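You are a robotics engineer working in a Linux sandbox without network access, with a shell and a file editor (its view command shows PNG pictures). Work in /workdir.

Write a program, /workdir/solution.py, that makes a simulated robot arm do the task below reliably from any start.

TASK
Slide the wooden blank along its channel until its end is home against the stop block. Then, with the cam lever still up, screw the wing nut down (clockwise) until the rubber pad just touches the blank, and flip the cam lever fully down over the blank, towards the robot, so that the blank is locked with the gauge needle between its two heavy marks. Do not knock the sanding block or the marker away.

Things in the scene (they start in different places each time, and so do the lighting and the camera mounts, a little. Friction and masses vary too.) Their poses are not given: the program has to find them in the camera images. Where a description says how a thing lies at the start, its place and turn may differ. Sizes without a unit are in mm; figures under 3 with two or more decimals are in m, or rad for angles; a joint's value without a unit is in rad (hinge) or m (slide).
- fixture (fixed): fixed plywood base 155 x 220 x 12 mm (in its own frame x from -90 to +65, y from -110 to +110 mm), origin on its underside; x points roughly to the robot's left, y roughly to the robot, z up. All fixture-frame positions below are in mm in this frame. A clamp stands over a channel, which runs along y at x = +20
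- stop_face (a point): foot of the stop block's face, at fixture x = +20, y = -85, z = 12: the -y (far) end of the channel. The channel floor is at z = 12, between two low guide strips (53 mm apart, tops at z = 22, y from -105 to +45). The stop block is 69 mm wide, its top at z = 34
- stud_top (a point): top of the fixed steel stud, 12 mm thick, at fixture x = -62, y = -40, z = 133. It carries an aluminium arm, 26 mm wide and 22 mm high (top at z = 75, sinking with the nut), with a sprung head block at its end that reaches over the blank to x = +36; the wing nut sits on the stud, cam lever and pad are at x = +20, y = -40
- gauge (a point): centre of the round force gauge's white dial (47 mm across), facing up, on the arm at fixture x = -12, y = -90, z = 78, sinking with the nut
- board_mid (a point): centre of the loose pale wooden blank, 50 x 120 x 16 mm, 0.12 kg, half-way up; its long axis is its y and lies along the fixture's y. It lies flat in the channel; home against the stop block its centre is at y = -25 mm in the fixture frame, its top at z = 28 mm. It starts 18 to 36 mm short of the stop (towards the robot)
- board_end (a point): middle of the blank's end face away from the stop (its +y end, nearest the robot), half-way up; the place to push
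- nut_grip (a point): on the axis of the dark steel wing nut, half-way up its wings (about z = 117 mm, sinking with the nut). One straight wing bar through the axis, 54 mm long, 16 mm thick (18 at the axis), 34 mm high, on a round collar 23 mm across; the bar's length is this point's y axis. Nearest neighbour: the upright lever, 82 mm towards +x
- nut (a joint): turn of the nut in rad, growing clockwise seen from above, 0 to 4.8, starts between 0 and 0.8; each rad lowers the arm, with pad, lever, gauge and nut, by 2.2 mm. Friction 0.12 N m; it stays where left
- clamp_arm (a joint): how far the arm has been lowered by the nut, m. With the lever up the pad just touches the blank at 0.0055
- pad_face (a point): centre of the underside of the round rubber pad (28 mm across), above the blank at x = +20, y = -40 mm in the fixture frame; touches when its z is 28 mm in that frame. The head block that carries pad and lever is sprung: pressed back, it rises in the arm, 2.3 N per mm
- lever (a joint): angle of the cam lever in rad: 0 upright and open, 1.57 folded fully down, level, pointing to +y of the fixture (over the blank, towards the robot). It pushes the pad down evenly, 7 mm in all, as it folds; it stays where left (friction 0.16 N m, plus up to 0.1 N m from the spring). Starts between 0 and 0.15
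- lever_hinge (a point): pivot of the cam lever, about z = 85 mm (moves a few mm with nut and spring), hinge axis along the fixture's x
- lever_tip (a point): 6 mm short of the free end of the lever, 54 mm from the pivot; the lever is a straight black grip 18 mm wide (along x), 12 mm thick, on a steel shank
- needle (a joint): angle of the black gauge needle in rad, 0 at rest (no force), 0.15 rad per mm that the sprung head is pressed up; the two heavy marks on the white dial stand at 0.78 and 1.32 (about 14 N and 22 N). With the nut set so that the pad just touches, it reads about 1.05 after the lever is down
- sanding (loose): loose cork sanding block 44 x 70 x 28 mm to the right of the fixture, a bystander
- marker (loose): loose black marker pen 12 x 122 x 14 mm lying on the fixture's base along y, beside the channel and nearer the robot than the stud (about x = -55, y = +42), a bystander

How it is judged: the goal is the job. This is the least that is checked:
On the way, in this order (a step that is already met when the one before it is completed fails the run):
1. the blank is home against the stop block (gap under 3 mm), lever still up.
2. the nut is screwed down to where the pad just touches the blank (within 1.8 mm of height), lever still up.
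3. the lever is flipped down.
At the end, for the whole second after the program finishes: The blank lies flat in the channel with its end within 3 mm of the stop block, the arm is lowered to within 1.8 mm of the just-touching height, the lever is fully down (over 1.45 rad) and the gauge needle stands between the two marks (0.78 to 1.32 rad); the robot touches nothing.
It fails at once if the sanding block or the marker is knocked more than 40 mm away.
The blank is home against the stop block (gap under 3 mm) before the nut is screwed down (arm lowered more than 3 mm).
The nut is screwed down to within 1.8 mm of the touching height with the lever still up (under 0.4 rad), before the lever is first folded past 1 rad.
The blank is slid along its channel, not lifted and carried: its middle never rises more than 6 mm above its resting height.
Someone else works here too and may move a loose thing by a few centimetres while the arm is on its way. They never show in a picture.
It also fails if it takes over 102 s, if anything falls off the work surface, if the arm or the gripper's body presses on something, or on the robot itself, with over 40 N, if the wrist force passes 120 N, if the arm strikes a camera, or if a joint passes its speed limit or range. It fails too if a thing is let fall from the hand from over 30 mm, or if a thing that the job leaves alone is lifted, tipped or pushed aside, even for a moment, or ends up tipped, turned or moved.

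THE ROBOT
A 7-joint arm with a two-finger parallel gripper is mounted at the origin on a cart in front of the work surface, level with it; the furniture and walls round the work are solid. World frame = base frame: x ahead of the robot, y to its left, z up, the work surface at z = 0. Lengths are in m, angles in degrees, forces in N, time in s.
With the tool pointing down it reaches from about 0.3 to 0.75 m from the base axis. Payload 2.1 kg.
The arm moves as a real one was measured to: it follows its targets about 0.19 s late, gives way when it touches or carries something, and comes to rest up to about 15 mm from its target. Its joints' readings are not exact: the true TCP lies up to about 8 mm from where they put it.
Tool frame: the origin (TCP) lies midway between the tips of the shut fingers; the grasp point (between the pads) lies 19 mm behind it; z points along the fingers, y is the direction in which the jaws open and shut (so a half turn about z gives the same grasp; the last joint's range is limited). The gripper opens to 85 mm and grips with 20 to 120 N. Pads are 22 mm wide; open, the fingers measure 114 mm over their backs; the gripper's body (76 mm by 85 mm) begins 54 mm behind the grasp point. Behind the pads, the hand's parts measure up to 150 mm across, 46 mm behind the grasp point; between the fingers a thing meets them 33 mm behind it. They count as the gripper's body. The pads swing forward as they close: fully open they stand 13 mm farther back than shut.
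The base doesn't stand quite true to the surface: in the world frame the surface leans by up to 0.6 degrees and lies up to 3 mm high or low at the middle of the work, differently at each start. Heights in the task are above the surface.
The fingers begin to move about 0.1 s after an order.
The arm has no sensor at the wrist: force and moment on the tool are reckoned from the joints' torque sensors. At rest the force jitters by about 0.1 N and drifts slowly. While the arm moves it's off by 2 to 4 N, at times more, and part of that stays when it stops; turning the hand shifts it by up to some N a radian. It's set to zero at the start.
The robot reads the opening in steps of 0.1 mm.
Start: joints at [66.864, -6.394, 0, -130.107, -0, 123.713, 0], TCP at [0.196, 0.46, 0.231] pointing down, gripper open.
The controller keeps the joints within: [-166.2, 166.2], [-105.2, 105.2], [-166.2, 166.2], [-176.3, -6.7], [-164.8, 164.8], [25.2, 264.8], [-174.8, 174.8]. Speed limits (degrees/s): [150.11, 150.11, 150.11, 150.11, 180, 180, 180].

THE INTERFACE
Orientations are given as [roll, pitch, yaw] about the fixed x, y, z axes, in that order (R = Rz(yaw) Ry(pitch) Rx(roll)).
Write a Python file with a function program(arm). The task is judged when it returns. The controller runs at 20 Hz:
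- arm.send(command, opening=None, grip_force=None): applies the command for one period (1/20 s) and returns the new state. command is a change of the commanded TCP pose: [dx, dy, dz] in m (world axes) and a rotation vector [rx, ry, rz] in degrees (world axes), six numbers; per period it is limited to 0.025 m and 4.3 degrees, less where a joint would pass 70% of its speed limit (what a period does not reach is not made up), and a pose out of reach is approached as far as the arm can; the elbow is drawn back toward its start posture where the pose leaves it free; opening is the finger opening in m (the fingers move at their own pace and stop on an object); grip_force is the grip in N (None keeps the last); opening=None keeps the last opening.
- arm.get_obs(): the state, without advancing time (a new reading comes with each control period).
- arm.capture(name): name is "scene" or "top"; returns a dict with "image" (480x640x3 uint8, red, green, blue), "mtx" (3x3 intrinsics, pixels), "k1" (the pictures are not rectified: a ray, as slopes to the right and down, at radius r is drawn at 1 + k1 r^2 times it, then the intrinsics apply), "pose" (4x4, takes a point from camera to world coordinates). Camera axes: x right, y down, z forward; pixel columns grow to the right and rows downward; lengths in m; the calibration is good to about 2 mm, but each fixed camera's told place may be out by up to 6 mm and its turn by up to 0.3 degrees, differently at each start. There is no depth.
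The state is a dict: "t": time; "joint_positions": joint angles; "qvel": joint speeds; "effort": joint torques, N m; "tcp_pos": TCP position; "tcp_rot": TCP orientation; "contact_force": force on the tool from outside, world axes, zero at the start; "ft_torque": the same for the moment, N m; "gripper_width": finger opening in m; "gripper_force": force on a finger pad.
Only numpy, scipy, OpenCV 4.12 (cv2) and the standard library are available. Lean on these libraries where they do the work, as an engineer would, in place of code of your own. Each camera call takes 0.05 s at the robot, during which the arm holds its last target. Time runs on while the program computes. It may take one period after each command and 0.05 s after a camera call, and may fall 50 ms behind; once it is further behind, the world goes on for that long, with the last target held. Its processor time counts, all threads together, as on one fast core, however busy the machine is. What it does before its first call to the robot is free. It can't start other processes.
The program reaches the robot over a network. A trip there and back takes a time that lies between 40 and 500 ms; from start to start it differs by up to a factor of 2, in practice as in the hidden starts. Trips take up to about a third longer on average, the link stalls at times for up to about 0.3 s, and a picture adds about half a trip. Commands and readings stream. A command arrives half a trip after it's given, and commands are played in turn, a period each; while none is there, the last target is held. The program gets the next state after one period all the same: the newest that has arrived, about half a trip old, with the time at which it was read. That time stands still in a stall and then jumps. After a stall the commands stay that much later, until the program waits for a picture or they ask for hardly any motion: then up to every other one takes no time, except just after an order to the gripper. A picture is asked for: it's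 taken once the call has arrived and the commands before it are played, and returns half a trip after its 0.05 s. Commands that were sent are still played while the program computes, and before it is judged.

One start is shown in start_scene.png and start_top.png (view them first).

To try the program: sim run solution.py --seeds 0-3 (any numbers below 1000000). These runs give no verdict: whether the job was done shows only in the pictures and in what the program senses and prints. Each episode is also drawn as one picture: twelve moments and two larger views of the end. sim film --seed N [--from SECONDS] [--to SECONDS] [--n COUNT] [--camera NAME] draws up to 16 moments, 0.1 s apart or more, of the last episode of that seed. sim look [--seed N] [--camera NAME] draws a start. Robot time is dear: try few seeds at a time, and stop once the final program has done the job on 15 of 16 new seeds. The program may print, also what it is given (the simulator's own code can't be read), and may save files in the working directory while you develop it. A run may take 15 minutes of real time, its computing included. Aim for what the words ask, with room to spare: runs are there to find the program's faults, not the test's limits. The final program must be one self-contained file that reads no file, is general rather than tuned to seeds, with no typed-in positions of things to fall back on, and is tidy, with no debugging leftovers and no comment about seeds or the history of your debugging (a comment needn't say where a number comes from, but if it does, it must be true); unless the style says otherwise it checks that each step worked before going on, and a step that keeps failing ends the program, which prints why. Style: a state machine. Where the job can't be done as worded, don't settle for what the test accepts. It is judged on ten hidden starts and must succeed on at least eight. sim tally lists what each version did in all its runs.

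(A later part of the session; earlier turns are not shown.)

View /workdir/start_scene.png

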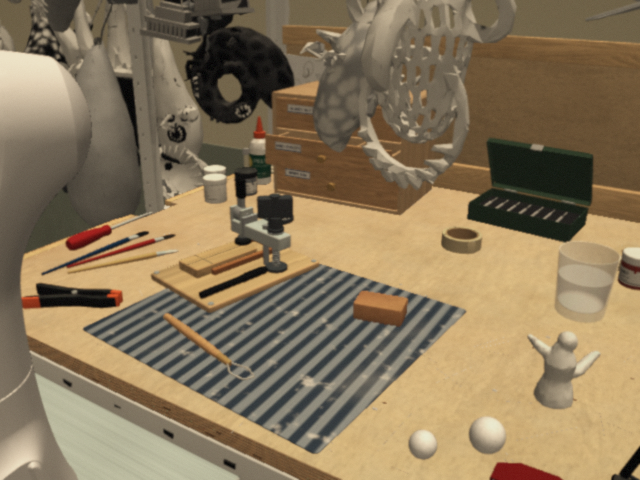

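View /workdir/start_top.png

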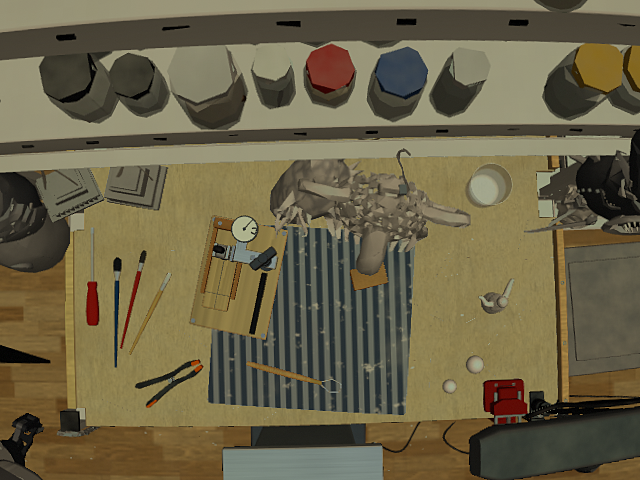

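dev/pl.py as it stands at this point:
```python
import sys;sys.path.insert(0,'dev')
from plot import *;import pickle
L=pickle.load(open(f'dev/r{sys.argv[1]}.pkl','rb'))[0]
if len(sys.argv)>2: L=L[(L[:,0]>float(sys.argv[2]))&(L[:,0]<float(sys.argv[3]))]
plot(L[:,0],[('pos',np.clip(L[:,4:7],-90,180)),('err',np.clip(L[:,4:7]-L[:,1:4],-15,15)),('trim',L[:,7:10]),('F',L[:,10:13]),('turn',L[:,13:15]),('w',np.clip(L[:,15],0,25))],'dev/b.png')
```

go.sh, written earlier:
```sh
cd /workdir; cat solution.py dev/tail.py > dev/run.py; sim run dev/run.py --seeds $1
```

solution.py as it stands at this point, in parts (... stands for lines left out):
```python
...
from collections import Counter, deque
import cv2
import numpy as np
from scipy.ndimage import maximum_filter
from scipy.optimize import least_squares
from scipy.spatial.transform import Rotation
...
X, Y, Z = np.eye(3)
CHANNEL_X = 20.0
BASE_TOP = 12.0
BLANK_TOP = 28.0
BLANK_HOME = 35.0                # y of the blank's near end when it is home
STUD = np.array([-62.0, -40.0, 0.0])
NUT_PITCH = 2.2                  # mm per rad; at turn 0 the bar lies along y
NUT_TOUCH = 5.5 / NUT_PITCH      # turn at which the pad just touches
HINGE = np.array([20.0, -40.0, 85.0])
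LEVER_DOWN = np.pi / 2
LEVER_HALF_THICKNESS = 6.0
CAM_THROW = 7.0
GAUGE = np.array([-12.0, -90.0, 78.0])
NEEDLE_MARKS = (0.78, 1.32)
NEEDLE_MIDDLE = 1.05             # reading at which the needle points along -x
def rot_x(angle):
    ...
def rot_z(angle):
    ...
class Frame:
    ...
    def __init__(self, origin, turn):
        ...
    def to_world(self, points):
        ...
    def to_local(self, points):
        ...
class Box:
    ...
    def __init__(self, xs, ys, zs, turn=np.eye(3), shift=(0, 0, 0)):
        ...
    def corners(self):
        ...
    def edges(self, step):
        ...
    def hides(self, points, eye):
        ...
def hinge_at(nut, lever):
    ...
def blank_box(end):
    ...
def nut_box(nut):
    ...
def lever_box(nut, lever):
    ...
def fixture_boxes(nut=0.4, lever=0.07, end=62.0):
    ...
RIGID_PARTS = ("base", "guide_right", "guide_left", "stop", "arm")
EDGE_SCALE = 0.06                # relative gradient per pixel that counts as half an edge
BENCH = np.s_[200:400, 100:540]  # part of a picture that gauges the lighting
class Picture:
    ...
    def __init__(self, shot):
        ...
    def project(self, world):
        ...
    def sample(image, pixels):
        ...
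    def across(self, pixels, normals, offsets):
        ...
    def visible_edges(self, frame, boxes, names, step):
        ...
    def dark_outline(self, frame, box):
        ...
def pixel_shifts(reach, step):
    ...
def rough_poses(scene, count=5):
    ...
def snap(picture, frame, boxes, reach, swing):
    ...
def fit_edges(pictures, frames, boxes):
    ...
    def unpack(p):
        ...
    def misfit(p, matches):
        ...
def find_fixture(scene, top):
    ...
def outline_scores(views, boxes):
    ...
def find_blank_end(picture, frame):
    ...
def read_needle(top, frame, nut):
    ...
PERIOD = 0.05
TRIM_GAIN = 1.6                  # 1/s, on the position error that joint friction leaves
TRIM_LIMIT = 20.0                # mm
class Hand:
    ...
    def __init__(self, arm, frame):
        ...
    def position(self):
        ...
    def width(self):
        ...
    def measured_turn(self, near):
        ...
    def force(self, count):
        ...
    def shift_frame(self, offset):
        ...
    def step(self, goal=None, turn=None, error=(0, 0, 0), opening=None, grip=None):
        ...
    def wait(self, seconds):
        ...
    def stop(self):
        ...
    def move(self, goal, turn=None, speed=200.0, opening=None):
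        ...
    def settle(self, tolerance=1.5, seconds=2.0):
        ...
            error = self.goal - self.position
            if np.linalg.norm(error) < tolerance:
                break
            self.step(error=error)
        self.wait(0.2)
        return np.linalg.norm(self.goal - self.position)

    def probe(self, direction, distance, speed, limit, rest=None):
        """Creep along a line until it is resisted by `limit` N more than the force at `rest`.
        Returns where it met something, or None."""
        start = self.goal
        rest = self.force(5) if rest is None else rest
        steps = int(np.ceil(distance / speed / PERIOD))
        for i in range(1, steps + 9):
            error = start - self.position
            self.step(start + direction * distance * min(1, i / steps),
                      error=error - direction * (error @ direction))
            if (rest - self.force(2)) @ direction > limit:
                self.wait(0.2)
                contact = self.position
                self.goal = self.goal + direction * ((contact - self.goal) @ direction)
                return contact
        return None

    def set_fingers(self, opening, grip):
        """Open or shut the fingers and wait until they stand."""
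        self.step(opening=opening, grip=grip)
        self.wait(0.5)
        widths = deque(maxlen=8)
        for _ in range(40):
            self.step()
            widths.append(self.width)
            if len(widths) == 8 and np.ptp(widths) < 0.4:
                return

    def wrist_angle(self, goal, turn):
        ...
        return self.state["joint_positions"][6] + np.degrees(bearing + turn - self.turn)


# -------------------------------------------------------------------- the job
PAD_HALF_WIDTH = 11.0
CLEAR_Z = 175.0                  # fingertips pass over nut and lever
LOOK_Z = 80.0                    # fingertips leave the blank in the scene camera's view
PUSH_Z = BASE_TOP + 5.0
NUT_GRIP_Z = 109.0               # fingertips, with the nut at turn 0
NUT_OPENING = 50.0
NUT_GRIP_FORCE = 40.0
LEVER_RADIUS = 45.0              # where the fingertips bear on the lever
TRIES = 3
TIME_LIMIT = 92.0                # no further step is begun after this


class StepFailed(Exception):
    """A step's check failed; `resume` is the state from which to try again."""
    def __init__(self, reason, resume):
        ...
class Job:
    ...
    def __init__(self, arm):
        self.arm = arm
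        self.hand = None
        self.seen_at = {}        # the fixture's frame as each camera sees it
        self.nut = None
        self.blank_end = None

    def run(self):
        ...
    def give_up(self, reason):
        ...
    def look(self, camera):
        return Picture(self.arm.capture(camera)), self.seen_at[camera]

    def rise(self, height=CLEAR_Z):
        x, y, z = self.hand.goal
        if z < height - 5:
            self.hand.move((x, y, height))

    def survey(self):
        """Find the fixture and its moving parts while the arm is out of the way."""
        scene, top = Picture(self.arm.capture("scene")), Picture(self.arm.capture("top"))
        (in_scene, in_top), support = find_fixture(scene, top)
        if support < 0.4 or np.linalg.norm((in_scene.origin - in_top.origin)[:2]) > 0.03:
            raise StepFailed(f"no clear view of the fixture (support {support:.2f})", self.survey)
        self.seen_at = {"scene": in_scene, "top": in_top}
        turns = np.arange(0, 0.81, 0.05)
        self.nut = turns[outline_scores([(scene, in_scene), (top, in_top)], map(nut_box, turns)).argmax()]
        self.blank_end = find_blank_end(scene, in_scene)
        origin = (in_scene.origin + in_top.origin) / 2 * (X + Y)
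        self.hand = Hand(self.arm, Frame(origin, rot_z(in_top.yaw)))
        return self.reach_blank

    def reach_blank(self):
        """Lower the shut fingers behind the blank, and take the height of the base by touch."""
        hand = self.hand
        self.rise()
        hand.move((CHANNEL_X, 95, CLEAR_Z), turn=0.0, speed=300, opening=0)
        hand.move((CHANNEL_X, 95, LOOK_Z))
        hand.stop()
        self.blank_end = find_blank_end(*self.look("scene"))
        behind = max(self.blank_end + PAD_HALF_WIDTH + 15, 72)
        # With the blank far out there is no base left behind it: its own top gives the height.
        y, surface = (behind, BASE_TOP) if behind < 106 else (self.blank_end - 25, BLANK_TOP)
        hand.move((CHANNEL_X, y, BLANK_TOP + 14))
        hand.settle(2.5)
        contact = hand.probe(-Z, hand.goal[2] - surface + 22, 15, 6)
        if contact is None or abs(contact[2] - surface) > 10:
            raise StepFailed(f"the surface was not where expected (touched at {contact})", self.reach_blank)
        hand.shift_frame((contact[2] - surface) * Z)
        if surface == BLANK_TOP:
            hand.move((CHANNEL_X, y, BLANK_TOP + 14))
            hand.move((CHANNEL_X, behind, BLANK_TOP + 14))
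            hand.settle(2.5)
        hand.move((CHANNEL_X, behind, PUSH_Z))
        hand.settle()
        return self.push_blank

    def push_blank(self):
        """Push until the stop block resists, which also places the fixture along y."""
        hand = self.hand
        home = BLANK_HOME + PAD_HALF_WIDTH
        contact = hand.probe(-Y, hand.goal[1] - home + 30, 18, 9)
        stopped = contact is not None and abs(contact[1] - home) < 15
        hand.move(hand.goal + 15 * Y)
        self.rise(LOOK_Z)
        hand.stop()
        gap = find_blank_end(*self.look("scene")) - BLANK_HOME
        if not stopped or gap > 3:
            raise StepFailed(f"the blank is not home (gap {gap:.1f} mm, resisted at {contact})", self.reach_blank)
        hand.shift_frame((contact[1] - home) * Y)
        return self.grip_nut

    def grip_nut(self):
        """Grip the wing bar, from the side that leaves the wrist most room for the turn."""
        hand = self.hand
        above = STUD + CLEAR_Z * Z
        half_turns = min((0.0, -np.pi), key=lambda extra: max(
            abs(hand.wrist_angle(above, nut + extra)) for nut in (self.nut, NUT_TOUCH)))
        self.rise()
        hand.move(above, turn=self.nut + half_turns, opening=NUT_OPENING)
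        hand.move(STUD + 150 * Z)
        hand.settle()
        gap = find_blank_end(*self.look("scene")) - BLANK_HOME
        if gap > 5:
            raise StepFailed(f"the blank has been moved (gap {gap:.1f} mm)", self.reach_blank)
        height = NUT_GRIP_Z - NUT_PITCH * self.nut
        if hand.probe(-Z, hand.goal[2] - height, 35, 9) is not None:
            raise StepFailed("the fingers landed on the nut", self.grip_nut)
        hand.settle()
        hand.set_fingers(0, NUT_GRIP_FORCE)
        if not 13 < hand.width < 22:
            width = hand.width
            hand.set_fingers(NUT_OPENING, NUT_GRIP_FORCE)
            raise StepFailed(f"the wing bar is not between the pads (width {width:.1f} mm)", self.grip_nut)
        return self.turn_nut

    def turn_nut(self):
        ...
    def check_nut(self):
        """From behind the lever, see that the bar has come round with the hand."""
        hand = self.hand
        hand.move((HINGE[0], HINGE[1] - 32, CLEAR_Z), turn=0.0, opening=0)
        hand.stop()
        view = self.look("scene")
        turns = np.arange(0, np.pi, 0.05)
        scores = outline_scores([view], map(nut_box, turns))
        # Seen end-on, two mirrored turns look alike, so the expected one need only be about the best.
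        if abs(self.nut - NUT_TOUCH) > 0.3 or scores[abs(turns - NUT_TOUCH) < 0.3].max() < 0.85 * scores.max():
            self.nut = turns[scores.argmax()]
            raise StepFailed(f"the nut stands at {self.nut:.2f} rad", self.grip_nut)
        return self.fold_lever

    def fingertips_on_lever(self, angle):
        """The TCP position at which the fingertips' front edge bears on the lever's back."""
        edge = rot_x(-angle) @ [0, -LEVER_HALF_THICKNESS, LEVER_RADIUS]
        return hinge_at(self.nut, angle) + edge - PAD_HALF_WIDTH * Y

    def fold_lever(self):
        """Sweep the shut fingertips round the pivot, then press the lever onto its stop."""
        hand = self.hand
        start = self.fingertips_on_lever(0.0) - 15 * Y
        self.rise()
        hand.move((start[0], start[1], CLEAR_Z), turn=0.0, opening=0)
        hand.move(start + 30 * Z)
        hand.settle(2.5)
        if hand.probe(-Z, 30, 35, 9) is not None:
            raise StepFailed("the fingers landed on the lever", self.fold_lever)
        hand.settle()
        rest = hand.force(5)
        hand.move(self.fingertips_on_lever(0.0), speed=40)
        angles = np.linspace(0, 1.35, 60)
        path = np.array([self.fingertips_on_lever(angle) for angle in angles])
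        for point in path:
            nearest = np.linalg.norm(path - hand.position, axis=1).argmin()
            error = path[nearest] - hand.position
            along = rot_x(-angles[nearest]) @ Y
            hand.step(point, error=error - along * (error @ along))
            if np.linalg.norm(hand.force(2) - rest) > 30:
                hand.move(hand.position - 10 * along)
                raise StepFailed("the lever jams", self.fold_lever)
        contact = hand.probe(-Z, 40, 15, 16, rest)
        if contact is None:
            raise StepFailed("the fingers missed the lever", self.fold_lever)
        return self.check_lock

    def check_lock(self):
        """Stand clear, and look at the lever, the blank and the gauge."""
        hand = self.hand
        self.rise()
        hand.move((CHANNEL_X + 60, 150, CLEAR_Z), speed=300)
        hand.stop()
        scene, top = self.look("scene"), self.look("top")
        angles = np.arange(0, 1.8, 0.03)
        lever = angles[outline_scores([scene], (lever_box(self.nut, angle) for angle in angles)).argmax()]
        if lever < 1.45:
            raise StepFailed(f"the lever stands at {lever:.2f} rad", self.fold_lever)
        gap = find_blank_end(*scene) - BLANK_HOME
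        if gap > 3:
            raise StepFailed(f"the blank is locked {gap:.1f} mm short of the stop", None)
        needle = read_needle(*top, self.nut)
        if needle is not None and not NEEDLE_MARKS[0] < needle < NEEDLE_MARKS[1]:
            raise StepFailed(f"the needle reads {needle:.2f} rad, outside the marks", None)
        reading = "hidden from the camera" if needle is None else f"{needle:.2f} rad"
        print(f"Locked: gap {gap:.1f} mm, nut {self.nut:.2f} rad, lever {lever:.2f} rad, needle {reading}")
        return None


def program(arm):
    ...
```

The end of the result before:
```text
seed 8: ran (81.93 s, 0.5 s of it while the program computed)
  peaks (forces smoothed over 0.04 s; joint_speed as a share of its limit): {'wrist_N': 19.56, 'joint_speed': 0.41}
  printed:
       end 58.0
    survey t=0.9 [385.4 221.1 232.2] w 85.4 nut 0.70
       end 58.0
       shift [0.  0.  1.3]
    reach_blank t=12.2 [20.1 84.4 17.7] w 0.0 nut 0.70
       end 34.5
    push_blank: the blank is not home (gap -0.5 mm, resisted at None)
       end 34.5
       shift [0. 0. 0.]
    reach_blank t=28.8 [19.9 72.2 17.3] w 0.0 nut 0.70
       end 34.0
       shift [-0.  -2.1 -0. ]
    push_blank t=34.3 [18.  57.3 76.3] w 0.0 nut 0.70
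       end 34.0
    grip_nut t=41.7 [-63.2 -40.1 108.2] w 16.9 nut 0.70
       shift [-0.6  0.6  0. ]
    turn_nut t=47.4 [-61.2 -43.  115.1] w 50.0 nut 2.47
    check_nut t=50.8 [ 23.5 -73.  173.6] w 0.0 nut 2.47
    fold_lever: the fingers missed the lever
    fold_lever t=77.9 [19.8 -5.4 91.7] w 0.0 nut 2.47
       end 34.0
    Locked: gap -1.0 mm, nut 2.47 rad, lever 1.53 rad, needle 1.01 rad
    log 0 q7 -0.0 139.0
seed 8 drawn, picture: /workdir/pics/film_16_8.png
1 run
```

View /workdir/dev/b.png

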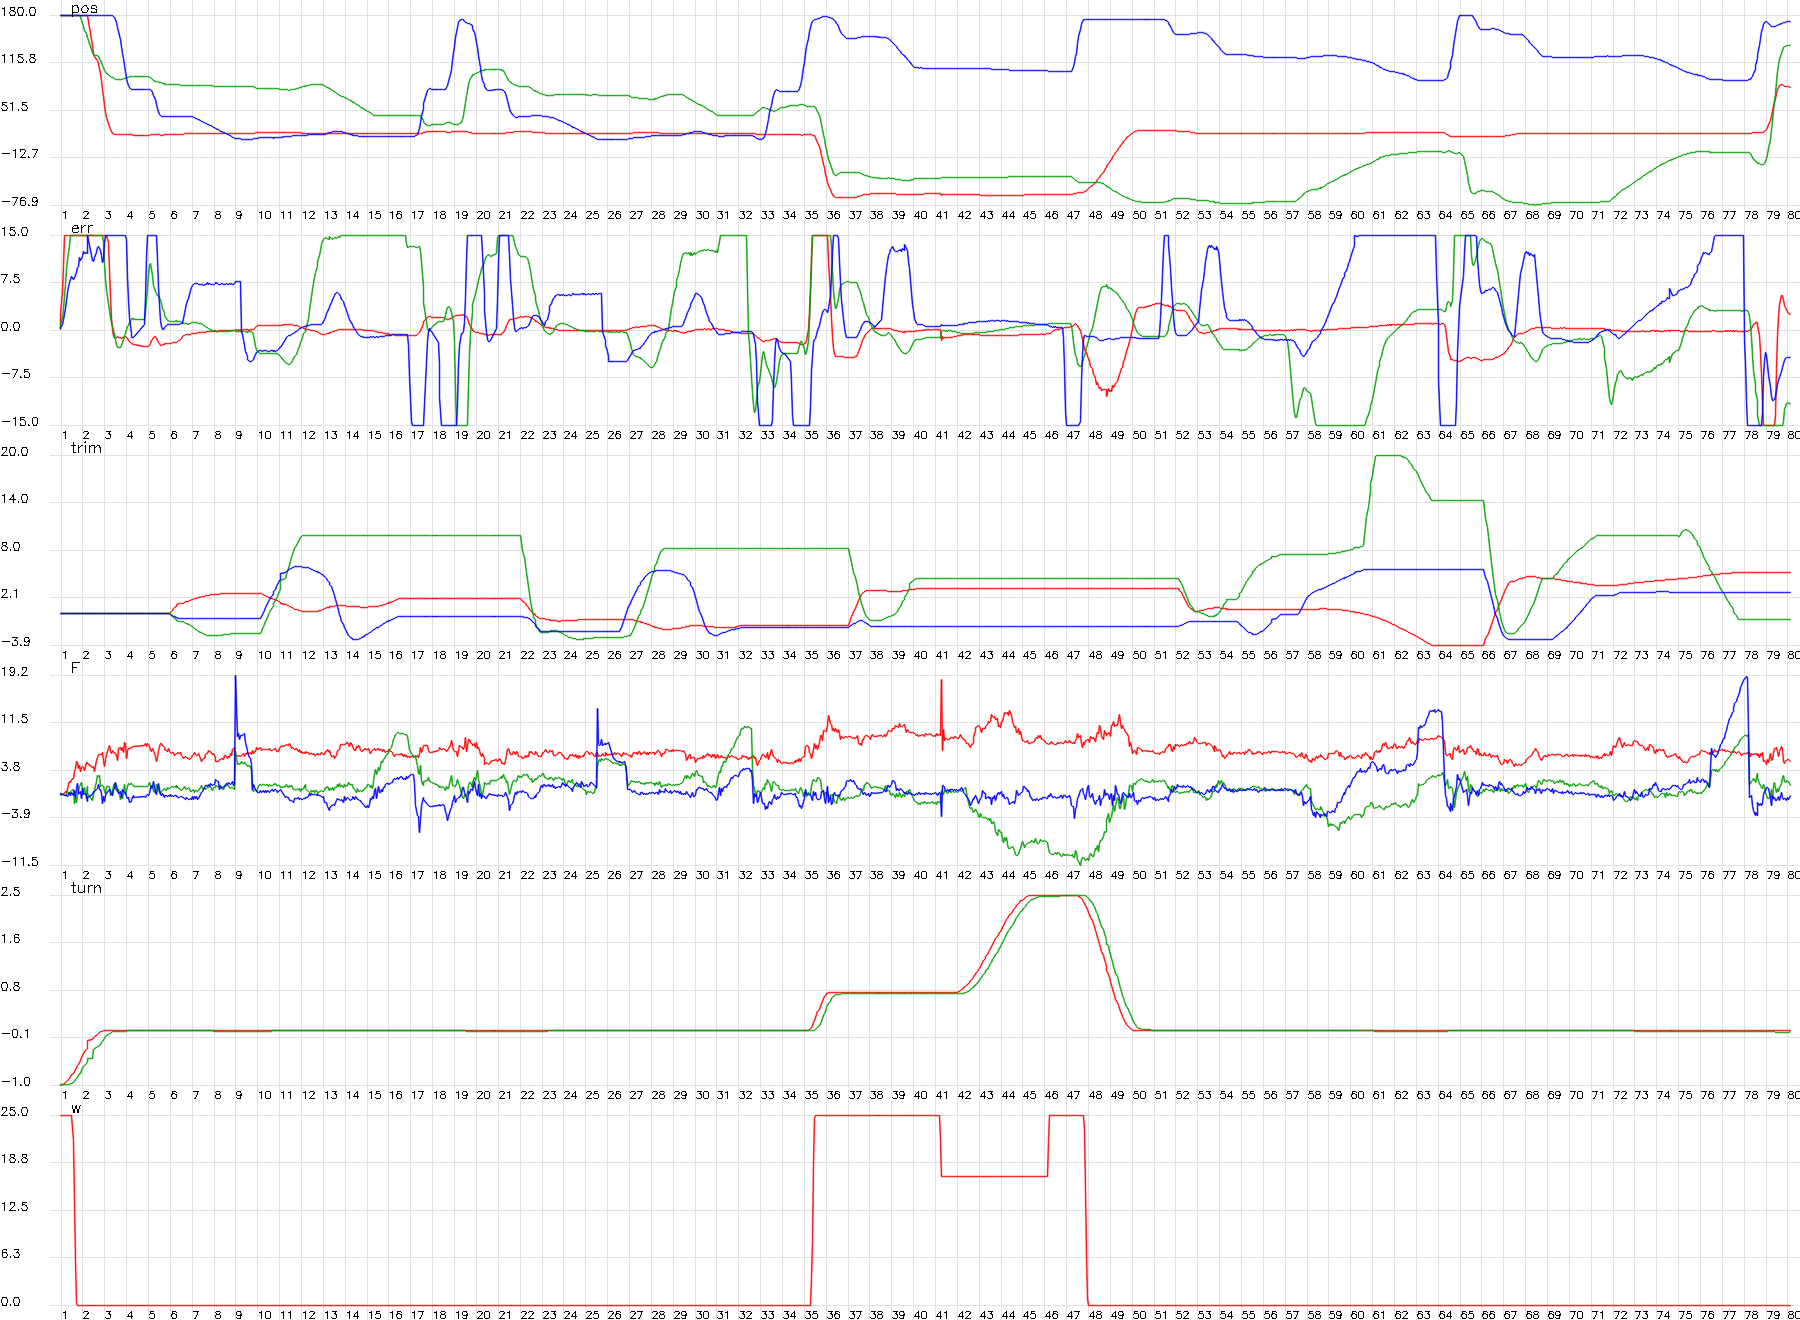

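```bash
cd /workdir; python3 - <<'E'
s=open('solution.py').read()
def rep(a,b):
    global s
    assert s.count(a)==1,a
    s=s.replace(a,b)
a=s.index("    def probe(");b=s.index("    def set_fingers")
s=s[:a]+'''    def probe(self, direction, distance, speed, limit, rest=None):
        """Creep along a line until the tool is held up, by `limit` N more than the force at `rest`.
        Returns where that was, or None. The arm is soft, so `distance` must allow for its give."""
        start = self.goal
        rest = self.force(5) if rest is None else rest
        steps = int(np.ceil(distance / speed / PERIOD))
        progress = deque(maxlen=6)
        for i in range(1, steps + 9):
            error = start - self.position
            self.step(start + direction * distance * min(1, i / steps),
                      error=error - direction * (error @ direction))
            progress.append(self.position @ direction)
            resistance = (rest - self.force(3)) @ direction
            if resistance > limit + 15 or (resistance > limit and len(progress) == 6 and np.ptp(progress) < 1):
                contact = self.position
                self.goal = self.goal + direction * ((contact - self.goal) @ direction)
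                return contact
        return None

'''+s[b:]
rep('''        contact = hand.probe(-Z, hand.goal[2] - surface + 22, 15, 6)
''','''        contact = hand.probe(-Z, hand.goal[2] - surface + GIVE, 15, 4)
''')
rep('''        hand.move((CHANNEL_X, behind, PUSH_Z))
        hand.settle()
''','''        hand.move((CHANNEL_X, behind, PUSH_Z))
        hand.stop()
''')
rep("PUSH_Z = BASE_TOP + 5.0","PUSH_Z = BASE_TOP + 4.5")
rep("TRIES = 3","GIVE = 55.0                      # how far a command may run ahead of a tool that is held up\nTRIES = 3")
rep('''hand.goal[1] - home + 30, 18, 9)''','''hand.goal[1] - home + GIVE, 20, 8)''')
rep('''        hand.move(hand.goal + 15 * Y)
''','''        hand.move((CHANNEL_X, hand.position[1] + 20, PUSH_Z + 2), speed=100)
        hand.stop()
''')
rep('''        hand.shift_frame((contact[1] - home) * Y)
        return self.grip_nut
''','''        hand.shift_frame((contact[1] - home) * Y)
        return self.grip_nut if abs(self.nut - NUT_TOUCH) > NUT_TOLERANCE else self.check_nut
''')
rep("LEVER_RADIUS =","NUT_TOLERANCE = 0.3              # rad\nLEVER_RADIUS =")
rep('''        gap = find_blank_end(*self.look("scene")) - BLANK_HOME
        if gap > 5:
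            raise StepFailed(f"the blank has been moved (gap {gap:.1f} mm)", self.reach_blank)
''','''        self.confirm_blank_home(self.look("scene"))
''')
rep('''    def survey(self):''','''    def confirm_blank_home(self, view):
        gap = find_blank_end(*view) - BLANK_HOME
        if gap > 3:
            raise StepFailed(f"the blank is {gap:.1f} mm short of the stop", self.reach_blank)

    def survey(self):''')
rep('''        stopped = contact is not None and abs(contact[1] - home) < 15
''','')
rep('''        gap = find_blank_end(*self.look("scene")) - BLANK_HOME
        if not stopped or gap > 3:
            raise StepFailed(f"the blank is not home (gap {gap:.1f} mm, resisted at {contact})", self.reach_blank)
''','''        if contact is None or abs(contact[1] - home) > 15:
            raise StepFailed(f"the push did not end at the stop (held up at {contact})", self.reach_blank)
        self.confirm_blank_home(self.look("scene"))
''')
rep('''        hand = self.hand
        hand.move((HINGE[0], HINGE[1] - 32, CLEAR_Z), turn=0.0, opening=0)
''','''        hand = self.hand
        self.rise()
        hand.move((HINGE[0], HINGE[1] - 32, CLEAR_Z), turn=0.0, opening=0)
''')
rep('''        if abs(self.nut - NUT_TOUCH) > 0.3 or scores[abs(turns - NUT_TOUCH) < 0.3].max() < 0.85 * scores.max():
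''','''        seen_set = scores[abs(turns - NUT_TOUCH) < NUT_TOLERANCE].max() > 0.85 * scores.max()
        if not seen_set or abs(self.nut - NUT_TOUCH) > NUT_TOLERANCE:
''')
rep('''self.grip_nut)
        return self.fold_lever''','''self.grip_nut)
        self.confirm_blank_home(view)
        return self.fold_lever''')
rep("see that the bar has come round with the hand.","see that the bar came round with the hand and the blank stayed home.")
rep('''        self.blank_end = find_blank_end(scene, in_scene)
''','')
rep('''        self.blank_end = None
''','')
s=s.replace("self.blank_end","end")
a=s.index("        rest = hand.force(5)\n        hand.move(self.fingertips");b=s.index("        return self.check_lock")
s=s[:a]+'''        rest = hand.force(5)
        self.sweep_lever(rest)
        contact = hand.probe(-Z, GIVE + 10, 20, 11, rest)
        if contact is None or abs(contact[2] - self.fingertips_on_lever(LEVER_DOWN)[2]) > 5:
            raise StepFailed(f"the lever did not reach its stop (held up at {contact})", self.fold_lever)
'''+s[b:]
rep('''    def fold_lever(self):''','''    def sweep_lever(self, rest):
        """Lead the fingertips along the arc, always aiming along it from where they are."""
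        hand = self.hand
        angles = np.linspace(-0.3, LEVER_DOWN, 200)
        path = np.array([self.fingertips_on_lever(max(angle, 0)) + min(angle, 0) * LEVER_RADIUS * Y
                         for angle in angles])
        for i in range(round(8 / PERIOD)):
            nearest = np.linalg.norm(path - hand.position, axis=1).argmin()
            if angles[nearest] > 1.25:
                hand.goal = path[nearest] + (hand.goal - path[nearest])[2] * Z
                return
            lead = SWEEP_SPEED * PERIOD * i - LEVER_RADIUS * (angles[nearest] - angles[0])
            if lead > GIVE or np.linalg.norm(hand.force(3) - rest) > 30:
                break
            along = rot_x(-max(angles[nearest] + 0.1, 0)) @ Y
            error = path[nearest] - hand.position
            hand.step(path[nearest] + lead * along, error=error - along * (error @ along))
        hand.move(hand.position - 10 * Y + 10 * Z)
        raise StepFailed("the lever jams", self.fold_lever)

    def fold_lever(self):''')
rep("start = self.fingertips_on_lever(0.0) - 15 * Y","start = self.fingertips_on_lever(0.0) - 0.3 * LEVER_RADIUS * Y")
rep("GIVE = 55.0","SWEEP_SPEED = 22.0               # mm/s\nGIVE = 55.0")
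rep("if lever < 1.45:","if lever < 1.35:")
open('solution.py','w').write(s)
E
rm dev/r*.pkl; sh dev/go.sh 0-2; python3 dev/pl.py 0
```

View /workdir/dev/b.png

```text
seed 0: ran (49.49 s, 0.34 s of it while the program computed)
  peaks (forces smoothed over 0.04 s; joint_speed as a share of its limit): {'wrist_N': 18.23, 'joint_speed': 0.41}
  printed:
    survey t=0.7 [274.2 473.5 232.1] w 85.4 nut 0.00
       end 71.0
       shift [0. 0. 5.]
    reach_blank t=9.4 [22.7 93.4 14.8] w 0.0 nut 0.00
       end 36.5
       shift [0.  2.5 0. ]
    push_blank t=15.4 [21.8 54.9 75.3] w 0.0 nut 0.00
       end 36.5
    grip_nut t=23.7 [-68.  -40.1 109.2] w 16.9 nut 0.00
       shift [-6.2 -0.5  0. ]
    turn_nut t=30.5 [-61.6 -39.2 101.6] w 50.0 nut 2.47
       end 36.5
    check_nut t=34.2 [ 20.3 -71.8 171.6] w 0.0 nut 2.47
    fold_lever t=45.2 [21.2 -5.7 91.8] w -0.0 nut 2.47
       end 36.5
    Locked: gap 1.5 mm, nut 2.47 rad, lever 1.56 rad, needle hidden from the camera
    log 1 q7 -0.0 156.0
seed 1: ran (47.29 s, 0.37 s of it while the program computed)
  peaks (forces smoothed over 0.04 s; joint_speed as a share of its limit): {'wrist_N': 17.5, 'joint_speed': 0.41}
  printed:
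    survey t=0.8 [465.3 187.  232.2] w 85.4 nut 0.55
       end 60.0
       shift [0.  0.  1.9]
    reach_blank t=9.5 [19.9 82.3 13.6] w 0.0 nut 0.55
       end 34.5
       shift [-0.  -2.7 -0. ]
    push_blank t=15.2 [20.9 54.8 75.3] w 0.0 nut 0.55
       end 34.5
    grip_nut t=23.1 [-67.9 -36.5 108.9] w 16.9 nut 0.55
       shift [-7.8  0.7  0. ]
    turn_nut t=29.0 [-59.8 -43.3 105.7] w 50.0 nut 2.47
       end 34.5
    check_nut t=32.5 [ 22.  -72.8 172.1] w 0.0 nut 2.47
    fold_lever t=43.2 [20.7 -5.6 91.4] w -0.0 nut 2.47
       end 34.5
    Locked: gap -0.5 mm, nut 2.47 rad, lever 1.50 rad, needle 0.94 rad
    log 0 q7 -7.0 127.0
seed 2: ran (50.87 s, 0.46 s of it while the program computed)
  peaks (forces smoothed over 0.04 s; joint_speed as a share of its limit): {'wrist_N': 16.36, 'joint_speed': 0.48}
  printed:
    survey t=0.9 [299.4 427.2 232.2] w 85.4 nut 0.25
       end 63.5
       shift [0.  0.  1.7]
    reach_blank t=10.1 [22.2 86.3 13.9] w 0.0 nut 0.25
       end 33.5
       shift [-0. -3. -0.]
    push_blank t=16.2 [21.4 55.4 75.1] w 0.0 nut 0.25
       end 33.5
    grip_nut t=26.8 [-69.9 -38.  108.9] w 16.9 nut 0.25
       shift [-8.5  0.1  0. ]
    turn_nut t=33.4 [-61.6 -41.1 102.5] w 50.0 nut 2.47
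       end 33.5
    check_nut t=35.4 [ 22.3 -73.  170.8] w 0.0 nut 2.47
    fold_lever t=46.4 [20.9 -6.1 92.1] w -0.0 nut 2.47
       end 33.5
    Locked: gap -1.5 mm, nut 2.47 rad, lever 1.56 rad, needle hidden from the camera
    log 2 q7 -152.0 34.0
seed 0 drawn, picture: /workdir/pics/film_19_0.png
seed 1 drawn, picture: /workdir/pics/film_19_1.png
seed 2 drawn, picture: /workdir/pics/film_19_2.png
3 run
```

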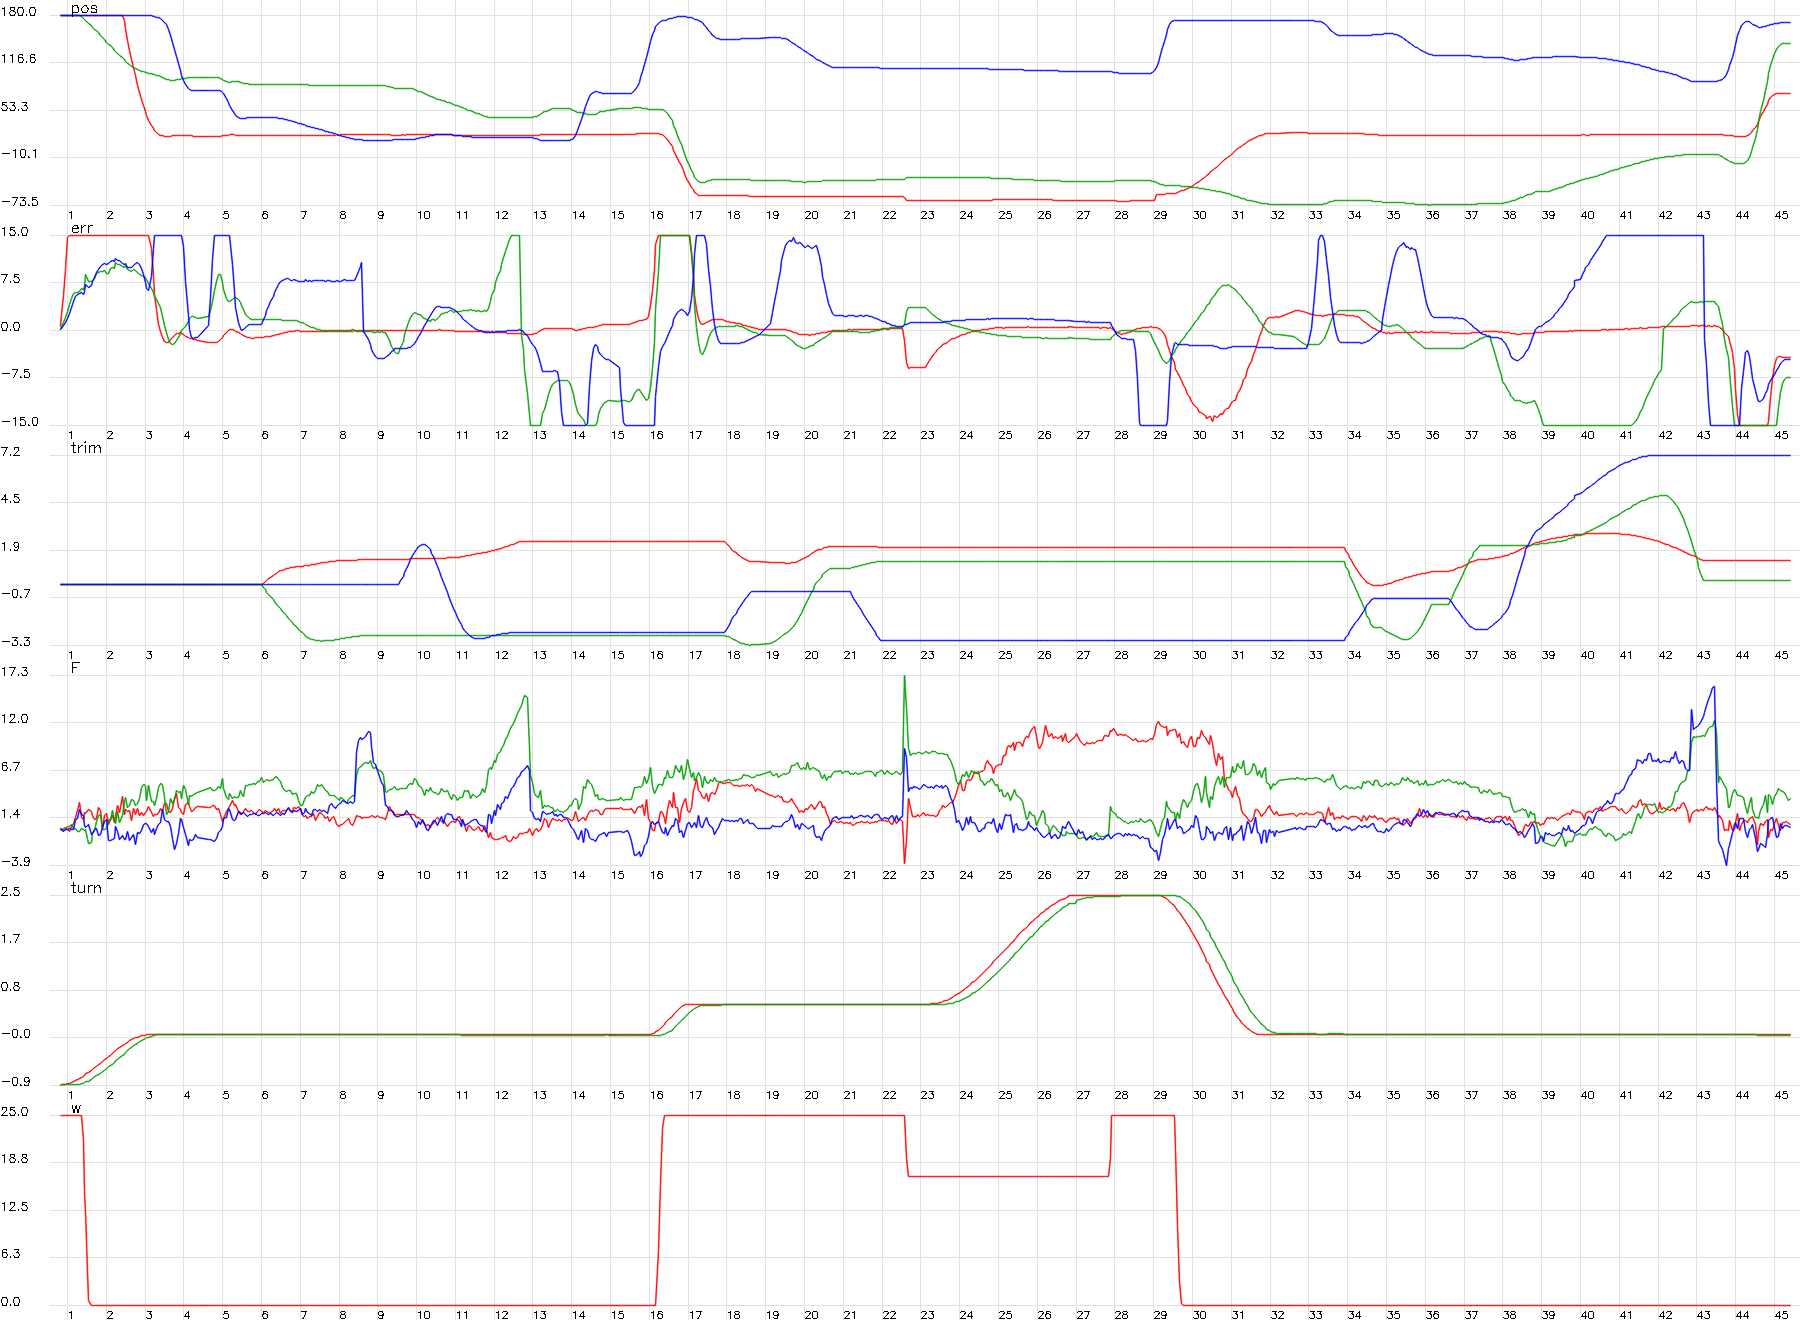

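View /workdir/pics/film_19_1.png

```bash
cd /workdir; cat > dev/end.py <<'E'
import sys,pickle
sys.path.insert(0,'.')
from solution import *
out=[];f=int(sys.argv[1])
for k in sys.argv[2:]:
    L,shots,fr,nut=pickle.load(open(f'dev/r{k}.pkl','rb'));col=[]
    for n,t,d in shots[-2:]:
        p=Picture(d);F=Frame(*fr[n]);c=p.project(F.to_world([-15,-35,65])).astype(int)-[55,55]
        col.append(cv2.resize(d['image'][c[1]:c[1]+110,c[0]:c[0]+110],None,fx=f,fy=f,interpolation=cv2.INTER_CUBIC)[...,::-1])
        T=np.arange(1.5,3.3,.02);s=outline_scores([(p,F)],map(nut_box,T));print(k,n,'nut %.2f %.2f'%(T[s.argmax()],s.max()),end=' ')
    print('hand %.2f'%nut,read_needle(p,F,nut))
    out.append(np.vstack(col))
w=1980//(110*f)
while len(out)%w and len(out)>w: out.append(out[0]*0)
cv2.imwrite('dev/a.png',np.vstack([np.hstack(out[i:i+w]) for i in range(0,len(out),w)]))
E
python3 dev/end.py 6 0 1 2
```

View /workdir/dev/a.png

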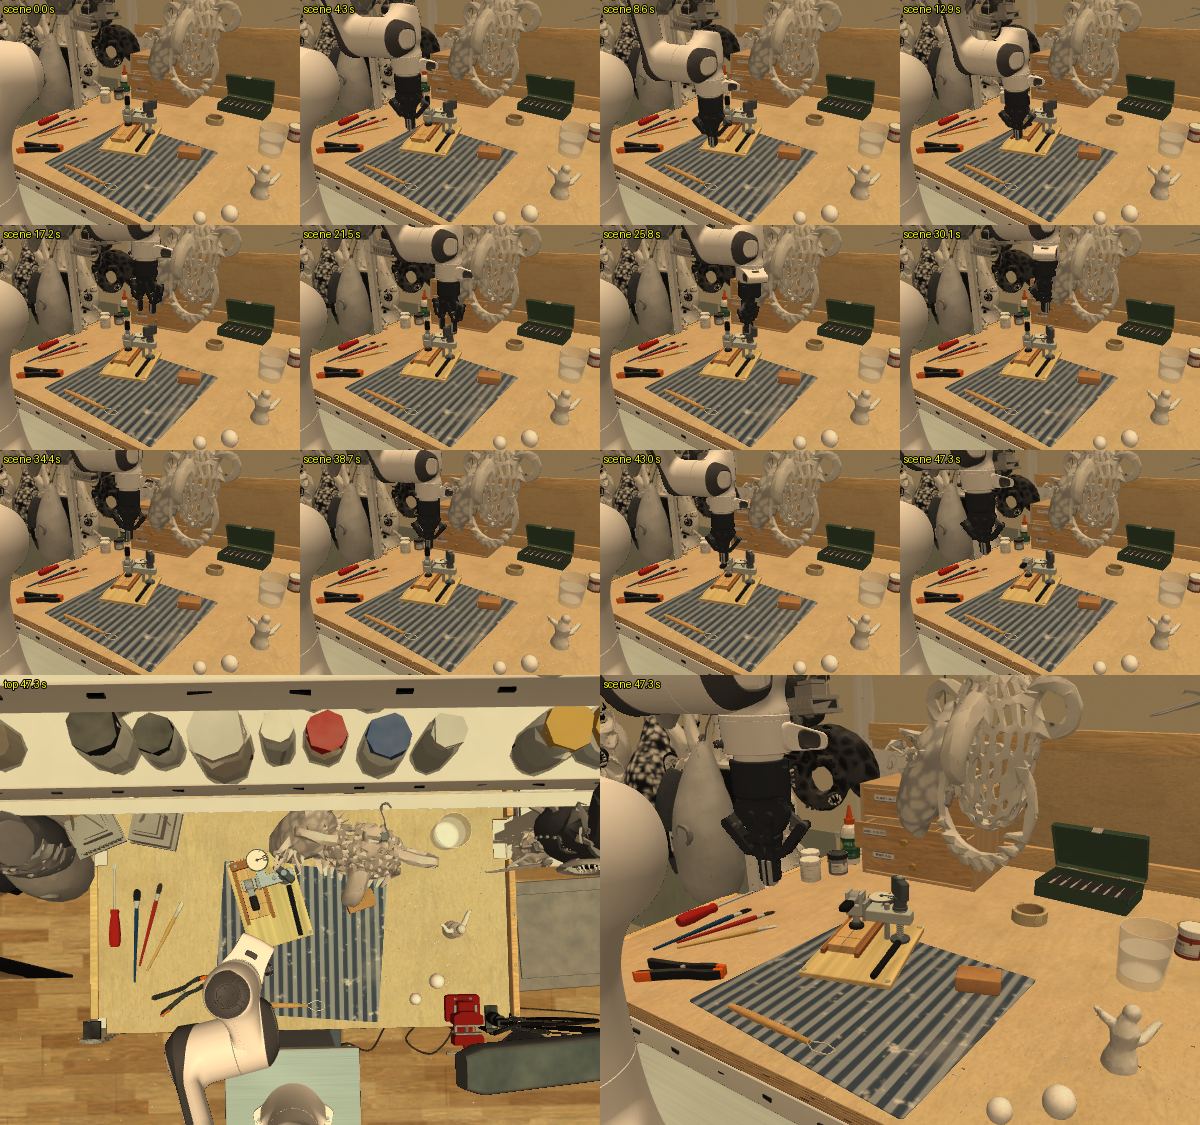

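```text
0 scene nut 2.54 0.51 0 top nut 2.54 0.35 hand 2.47 0.9448872942878201
1 scene nut 2.48 0.44 1 top nut 2.28 0.31 hand 2.47 None
2 scene nut 2.48 0.48 2 top nut 2.48 0.44 hand 2.47 None
```

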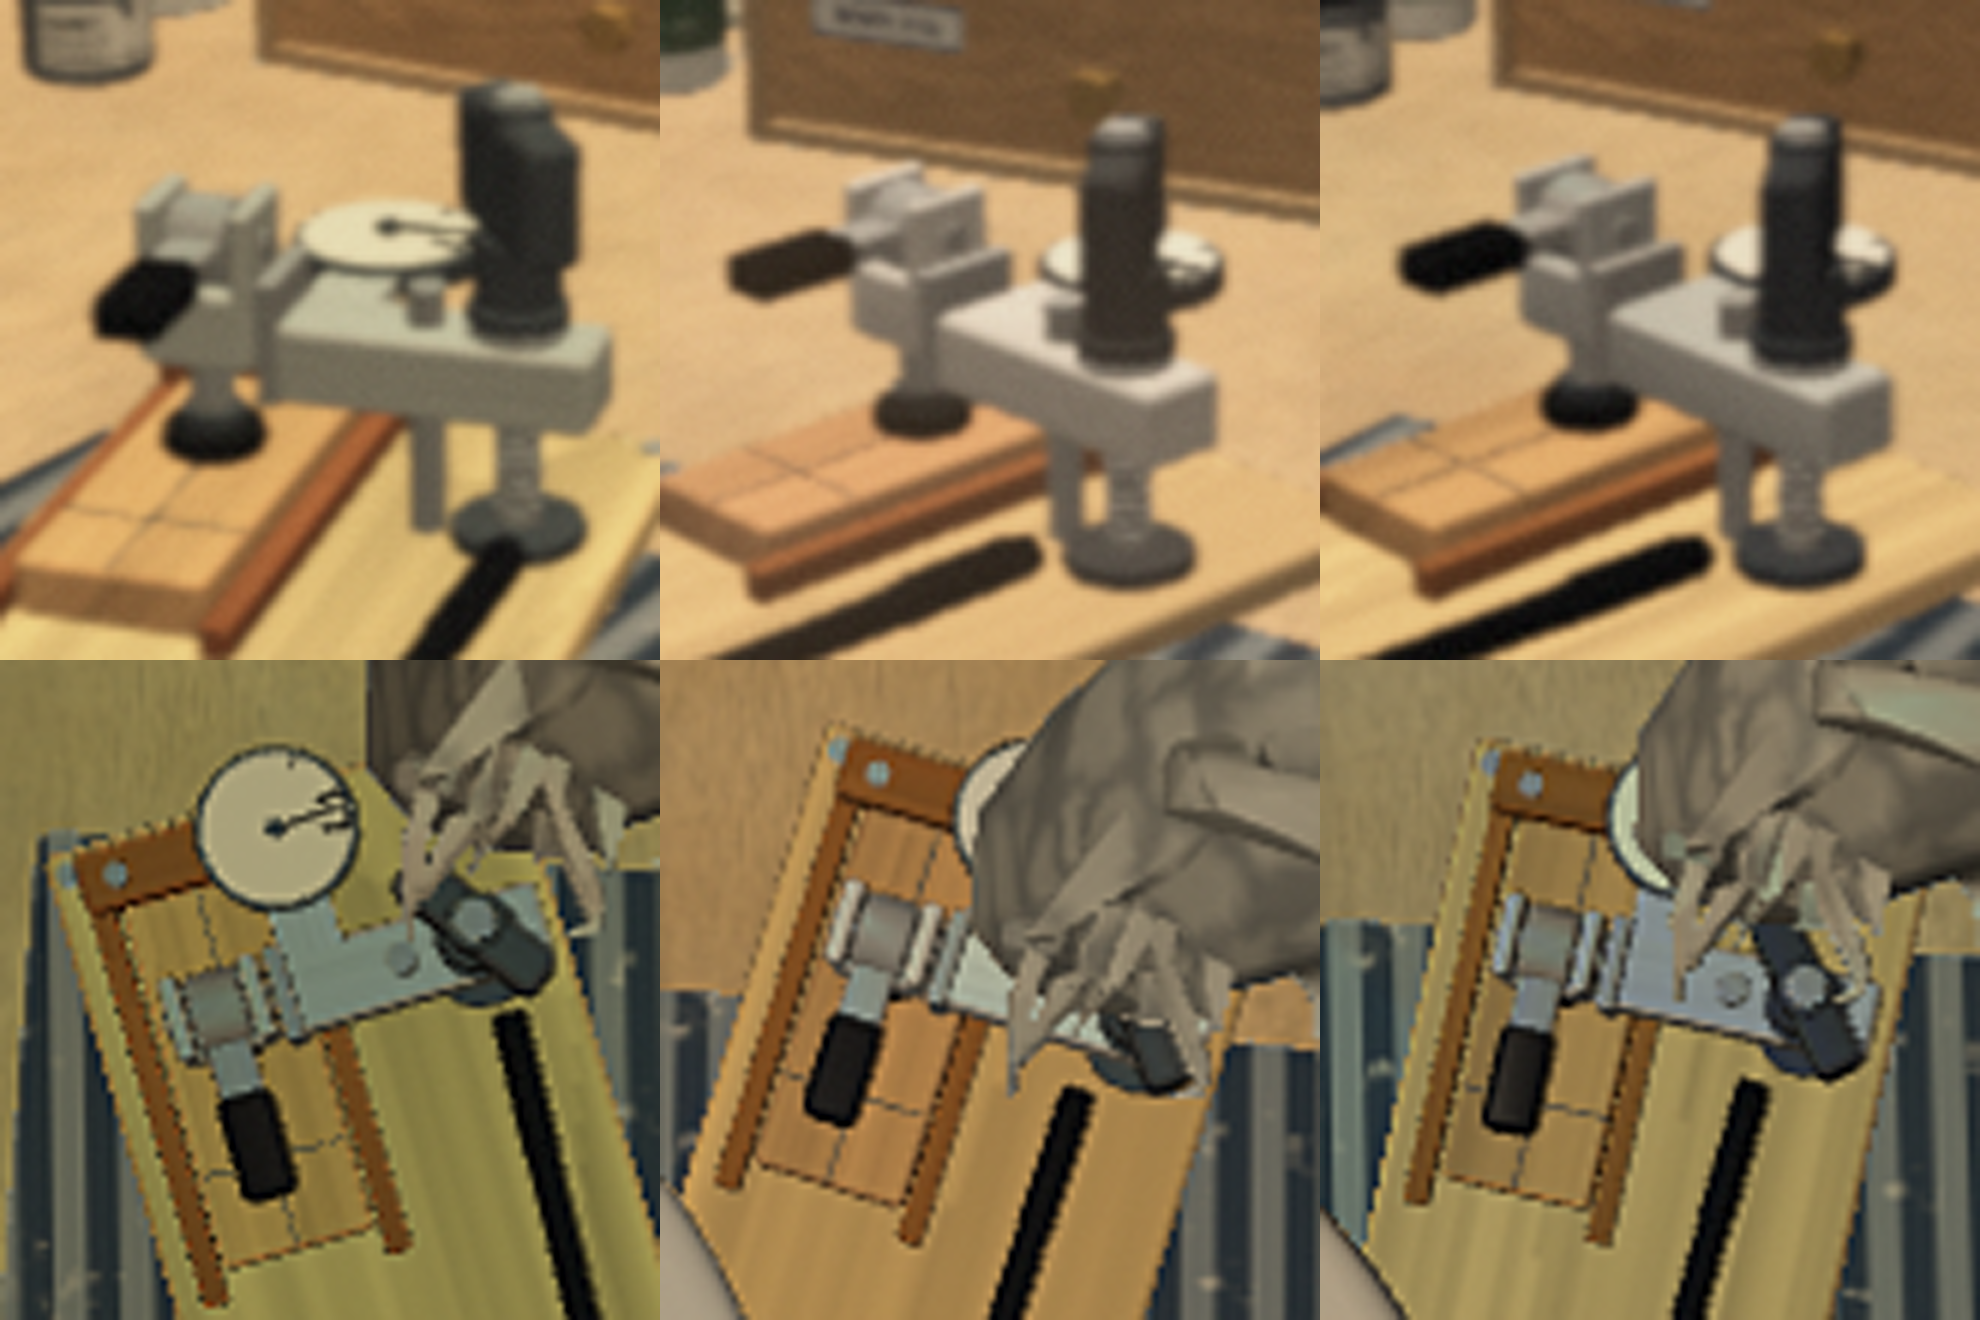

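```bash
cd /workdir; sh dev/go.sh 3-7 | grep -v drawn
```

```text
seed 3: ran (49.66 s, 0.58 s of it while the program computed)
  peaks (forces smoothed over 0.04 s; joint_speed as a share of its limit): {'wrist_N': 18.11, 'joint_speed': 0.41}
  printed:
    survey t=1.0 [418.2 292.6 232.1] w 85.4 nut 0.00
       end 59.0
       shift [-0.  -0.  -1.7]
    reach_blank t=10.4 [20.8 81.5 13.7] w 0.0 nut 0.00
       end 33.5
       shift [-0.  -2.8 -0. ]
    push_blank t=16.3 [21.9 55.1 75.6] w 0.0 nut 0.00
       end 33.5
    grip_nut t=24.1 [-65.2 -39.7 110. ] w 16.9 nut 0.00
       shift [-3.3  2.   0. ]
    turn_nut t=30.8 [-62.8 -41.3 111.8] w 50.0 nut 2.47
       end 33.5
    check_nut t=34.2 [ 20.6 -71.8 172.6] w 0.0 nut 2.47
    fold_lever t=45.5 [21. -8. 93.] w -0.0 nut 2.47
       end 33.5
    Locked: gap -1.5 mm, nut 2.47 rad, lever 1.53 rad, needle 0.84 rad
    log 5 q7 -3.0 138.0
seed 4: ran (48.82 s, 0.68 s of it while the program computed)
  peaks (forces smoothed over 0.04 s; joint_speed as a share of its limit): {'wrist_N': 14.93, 'joint_speed': 0.47}
  printed:
    survey t=1.0 [304.7 467.1 232.2] w 85.4 nut 0.55
       end 58.5
       shift [0.  0.  4.6]
    reach_blank t=10.4 [21.8 81.1 14. ] w 0.0 nut 0.55
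       end 34.5
       shift [-0.  -5.3 -0. ]
    push_blank t=16.1 [21.8 54.6 75.7] w 0.0 nut 0.55
       end 34.5
    grip_nut t=26.1 [-67.3 -37.  108.3] w 16.9 nut 0.55
       shift [-7.6 -0.4  0. ]
    turn_nut t=31.9 [-58.3 -47.1 116.7] w 50.0 nut 2.47
       end 34.5
    check_nut t=33.5 [ 21.5 -73.1 171.3] w 0.0 nut 2.47
    fold_lever t=44.5 [20.3 -5.4 91.7] w -0.0 nut 2.47
       end 34.5
    Locked: gap -0.5 mm, nut 2.47 rad, lever 1.53 rad, needle hidden from the camera
    log 6 q7 -136.0 32.0
seed 5: stopped at 37.79 s: the arm or the gripper's body pressed on something with over 40 N (arm wrist1 on hung_rail_c1) (37.79 s, 0.68 s of it while the program computed)
  peaks (forces smoothed over 0.04 s; joint_speed as a share of its limit): {'wrist_N': 11.1, 'joint_speed': 0.47}
  printed:
    survey t=1.2 [276.3 399.9 232.2] w 85.4 nut 0.45
       end 59.0
       shift [0.  0.  2.4]
    reach_blank t=10.0 [21.9 81.7 14. ] w 0.0 nut 0.45
       end 35.0
       shift [-0.  -4.3 -0. ]
    push_blank t=15.5 [22.  54.9 75.5] w 0.0 nut 0.45
       end 35.0
    grip_nut t=25.3 [-66.6 -37.9 108.9] w 16.7 nut 0.45
       shift [-5.6  0.4  0. ]
    turn_nut t=31.4 [-59.1 -46.6 122.4] w 50.0 nut 2.48
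       end 34.5
    check_nut t=32.9 [ 17.6 -72.8 171.9] w 0.0 nut 2.48
    log 3 q7 -140.0 27.0
seed 6: ran (49.08 s, 0.65 s of it while the program computed)
  peaks (forces smoothed over 0.04 s; joint_speed as a share of its limit): {'wrist_N': 15.87, 'joint_speed': 0.41}
  printed:
    survey t=0.9 [430.6 381.6 232.2] w 85.4 nut 0.50
       end 64.0
       shift [0.  0.  4.3]
    reach_blank t=10.1 [21.1 86.1 13.8] w 0.0 nut 0.50
       end 35.0
       shift [-0.  -1.1 -0. ]
    push_blank t=16.4 [21.8 54.7 76.1] w 0.0 nut 0.50
       end 35.0
    grip_nut t=24.6 [-68.4 -36.7 108.8] w 16.7 nut 0.50
       shift [-8.   0.7  0. ]
    turn_nut t=30.6 [-59.2 -44.  110.2] w 50.0 nut 2.47
       end 35.0
    check_nut t=34.0 [ 21.  -72.1 172.2] w 0.0 nut 2.47
    fold_lever t=44.8 [21.3 -6.  91.5] w -0.0 nut 2.47
       end 35.0
    Locked: gap 0.0 mm, nut 2.47 rad, lever 1.53 rad, needle hidden from the camera
    log 4 q7 -0.0 139.0
seed 7: ran (51.8 s, 0.49 s of it while the program computed)
  peaks (forces smoothed over 0.04 s; joint_speed as a share of its limit): {'wrist_N': 19.69, 'joint_speed': 0.41}
  printed:
    survey t=0.8 [285.3 407.4 232.2] w 85.4 nut 0.15
       end 67.5
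       shift [0.  0.  4.1]
    reach_blank t=9.7 [22.6 89.8 14.4] w 0.0 nut 0.15
       end 34.0
       shift [-0. -5. -0.]
    push_blank t=16.5 [22.6 49.7 76.5] w 0.0 nut 0.15
       end 34.0
    grip_nut t=25.8 [-64.7 -38.9 108.5] w 16.9 nut 0.15
       shift [-2.9  0.9  0. ]
    turn_nut t=32.3 [-60.5 -46.4 118.8] w 50.0 nut 2.48
       end 34.0
    check_nut t=35.7 [ 20.6 -75.7 172.2] w 0.0 nut 2.48
    fold_lever t=47.4 [22.  -8.4 92.2] w -0.0 nut 2.48
       end 34.0
    Locked: gap -1.0 mm, nut 2.48 rad, lever 1.53 rad, needle 0.98 rad
    log 7 q7 -0.0 154.0
5 run
```

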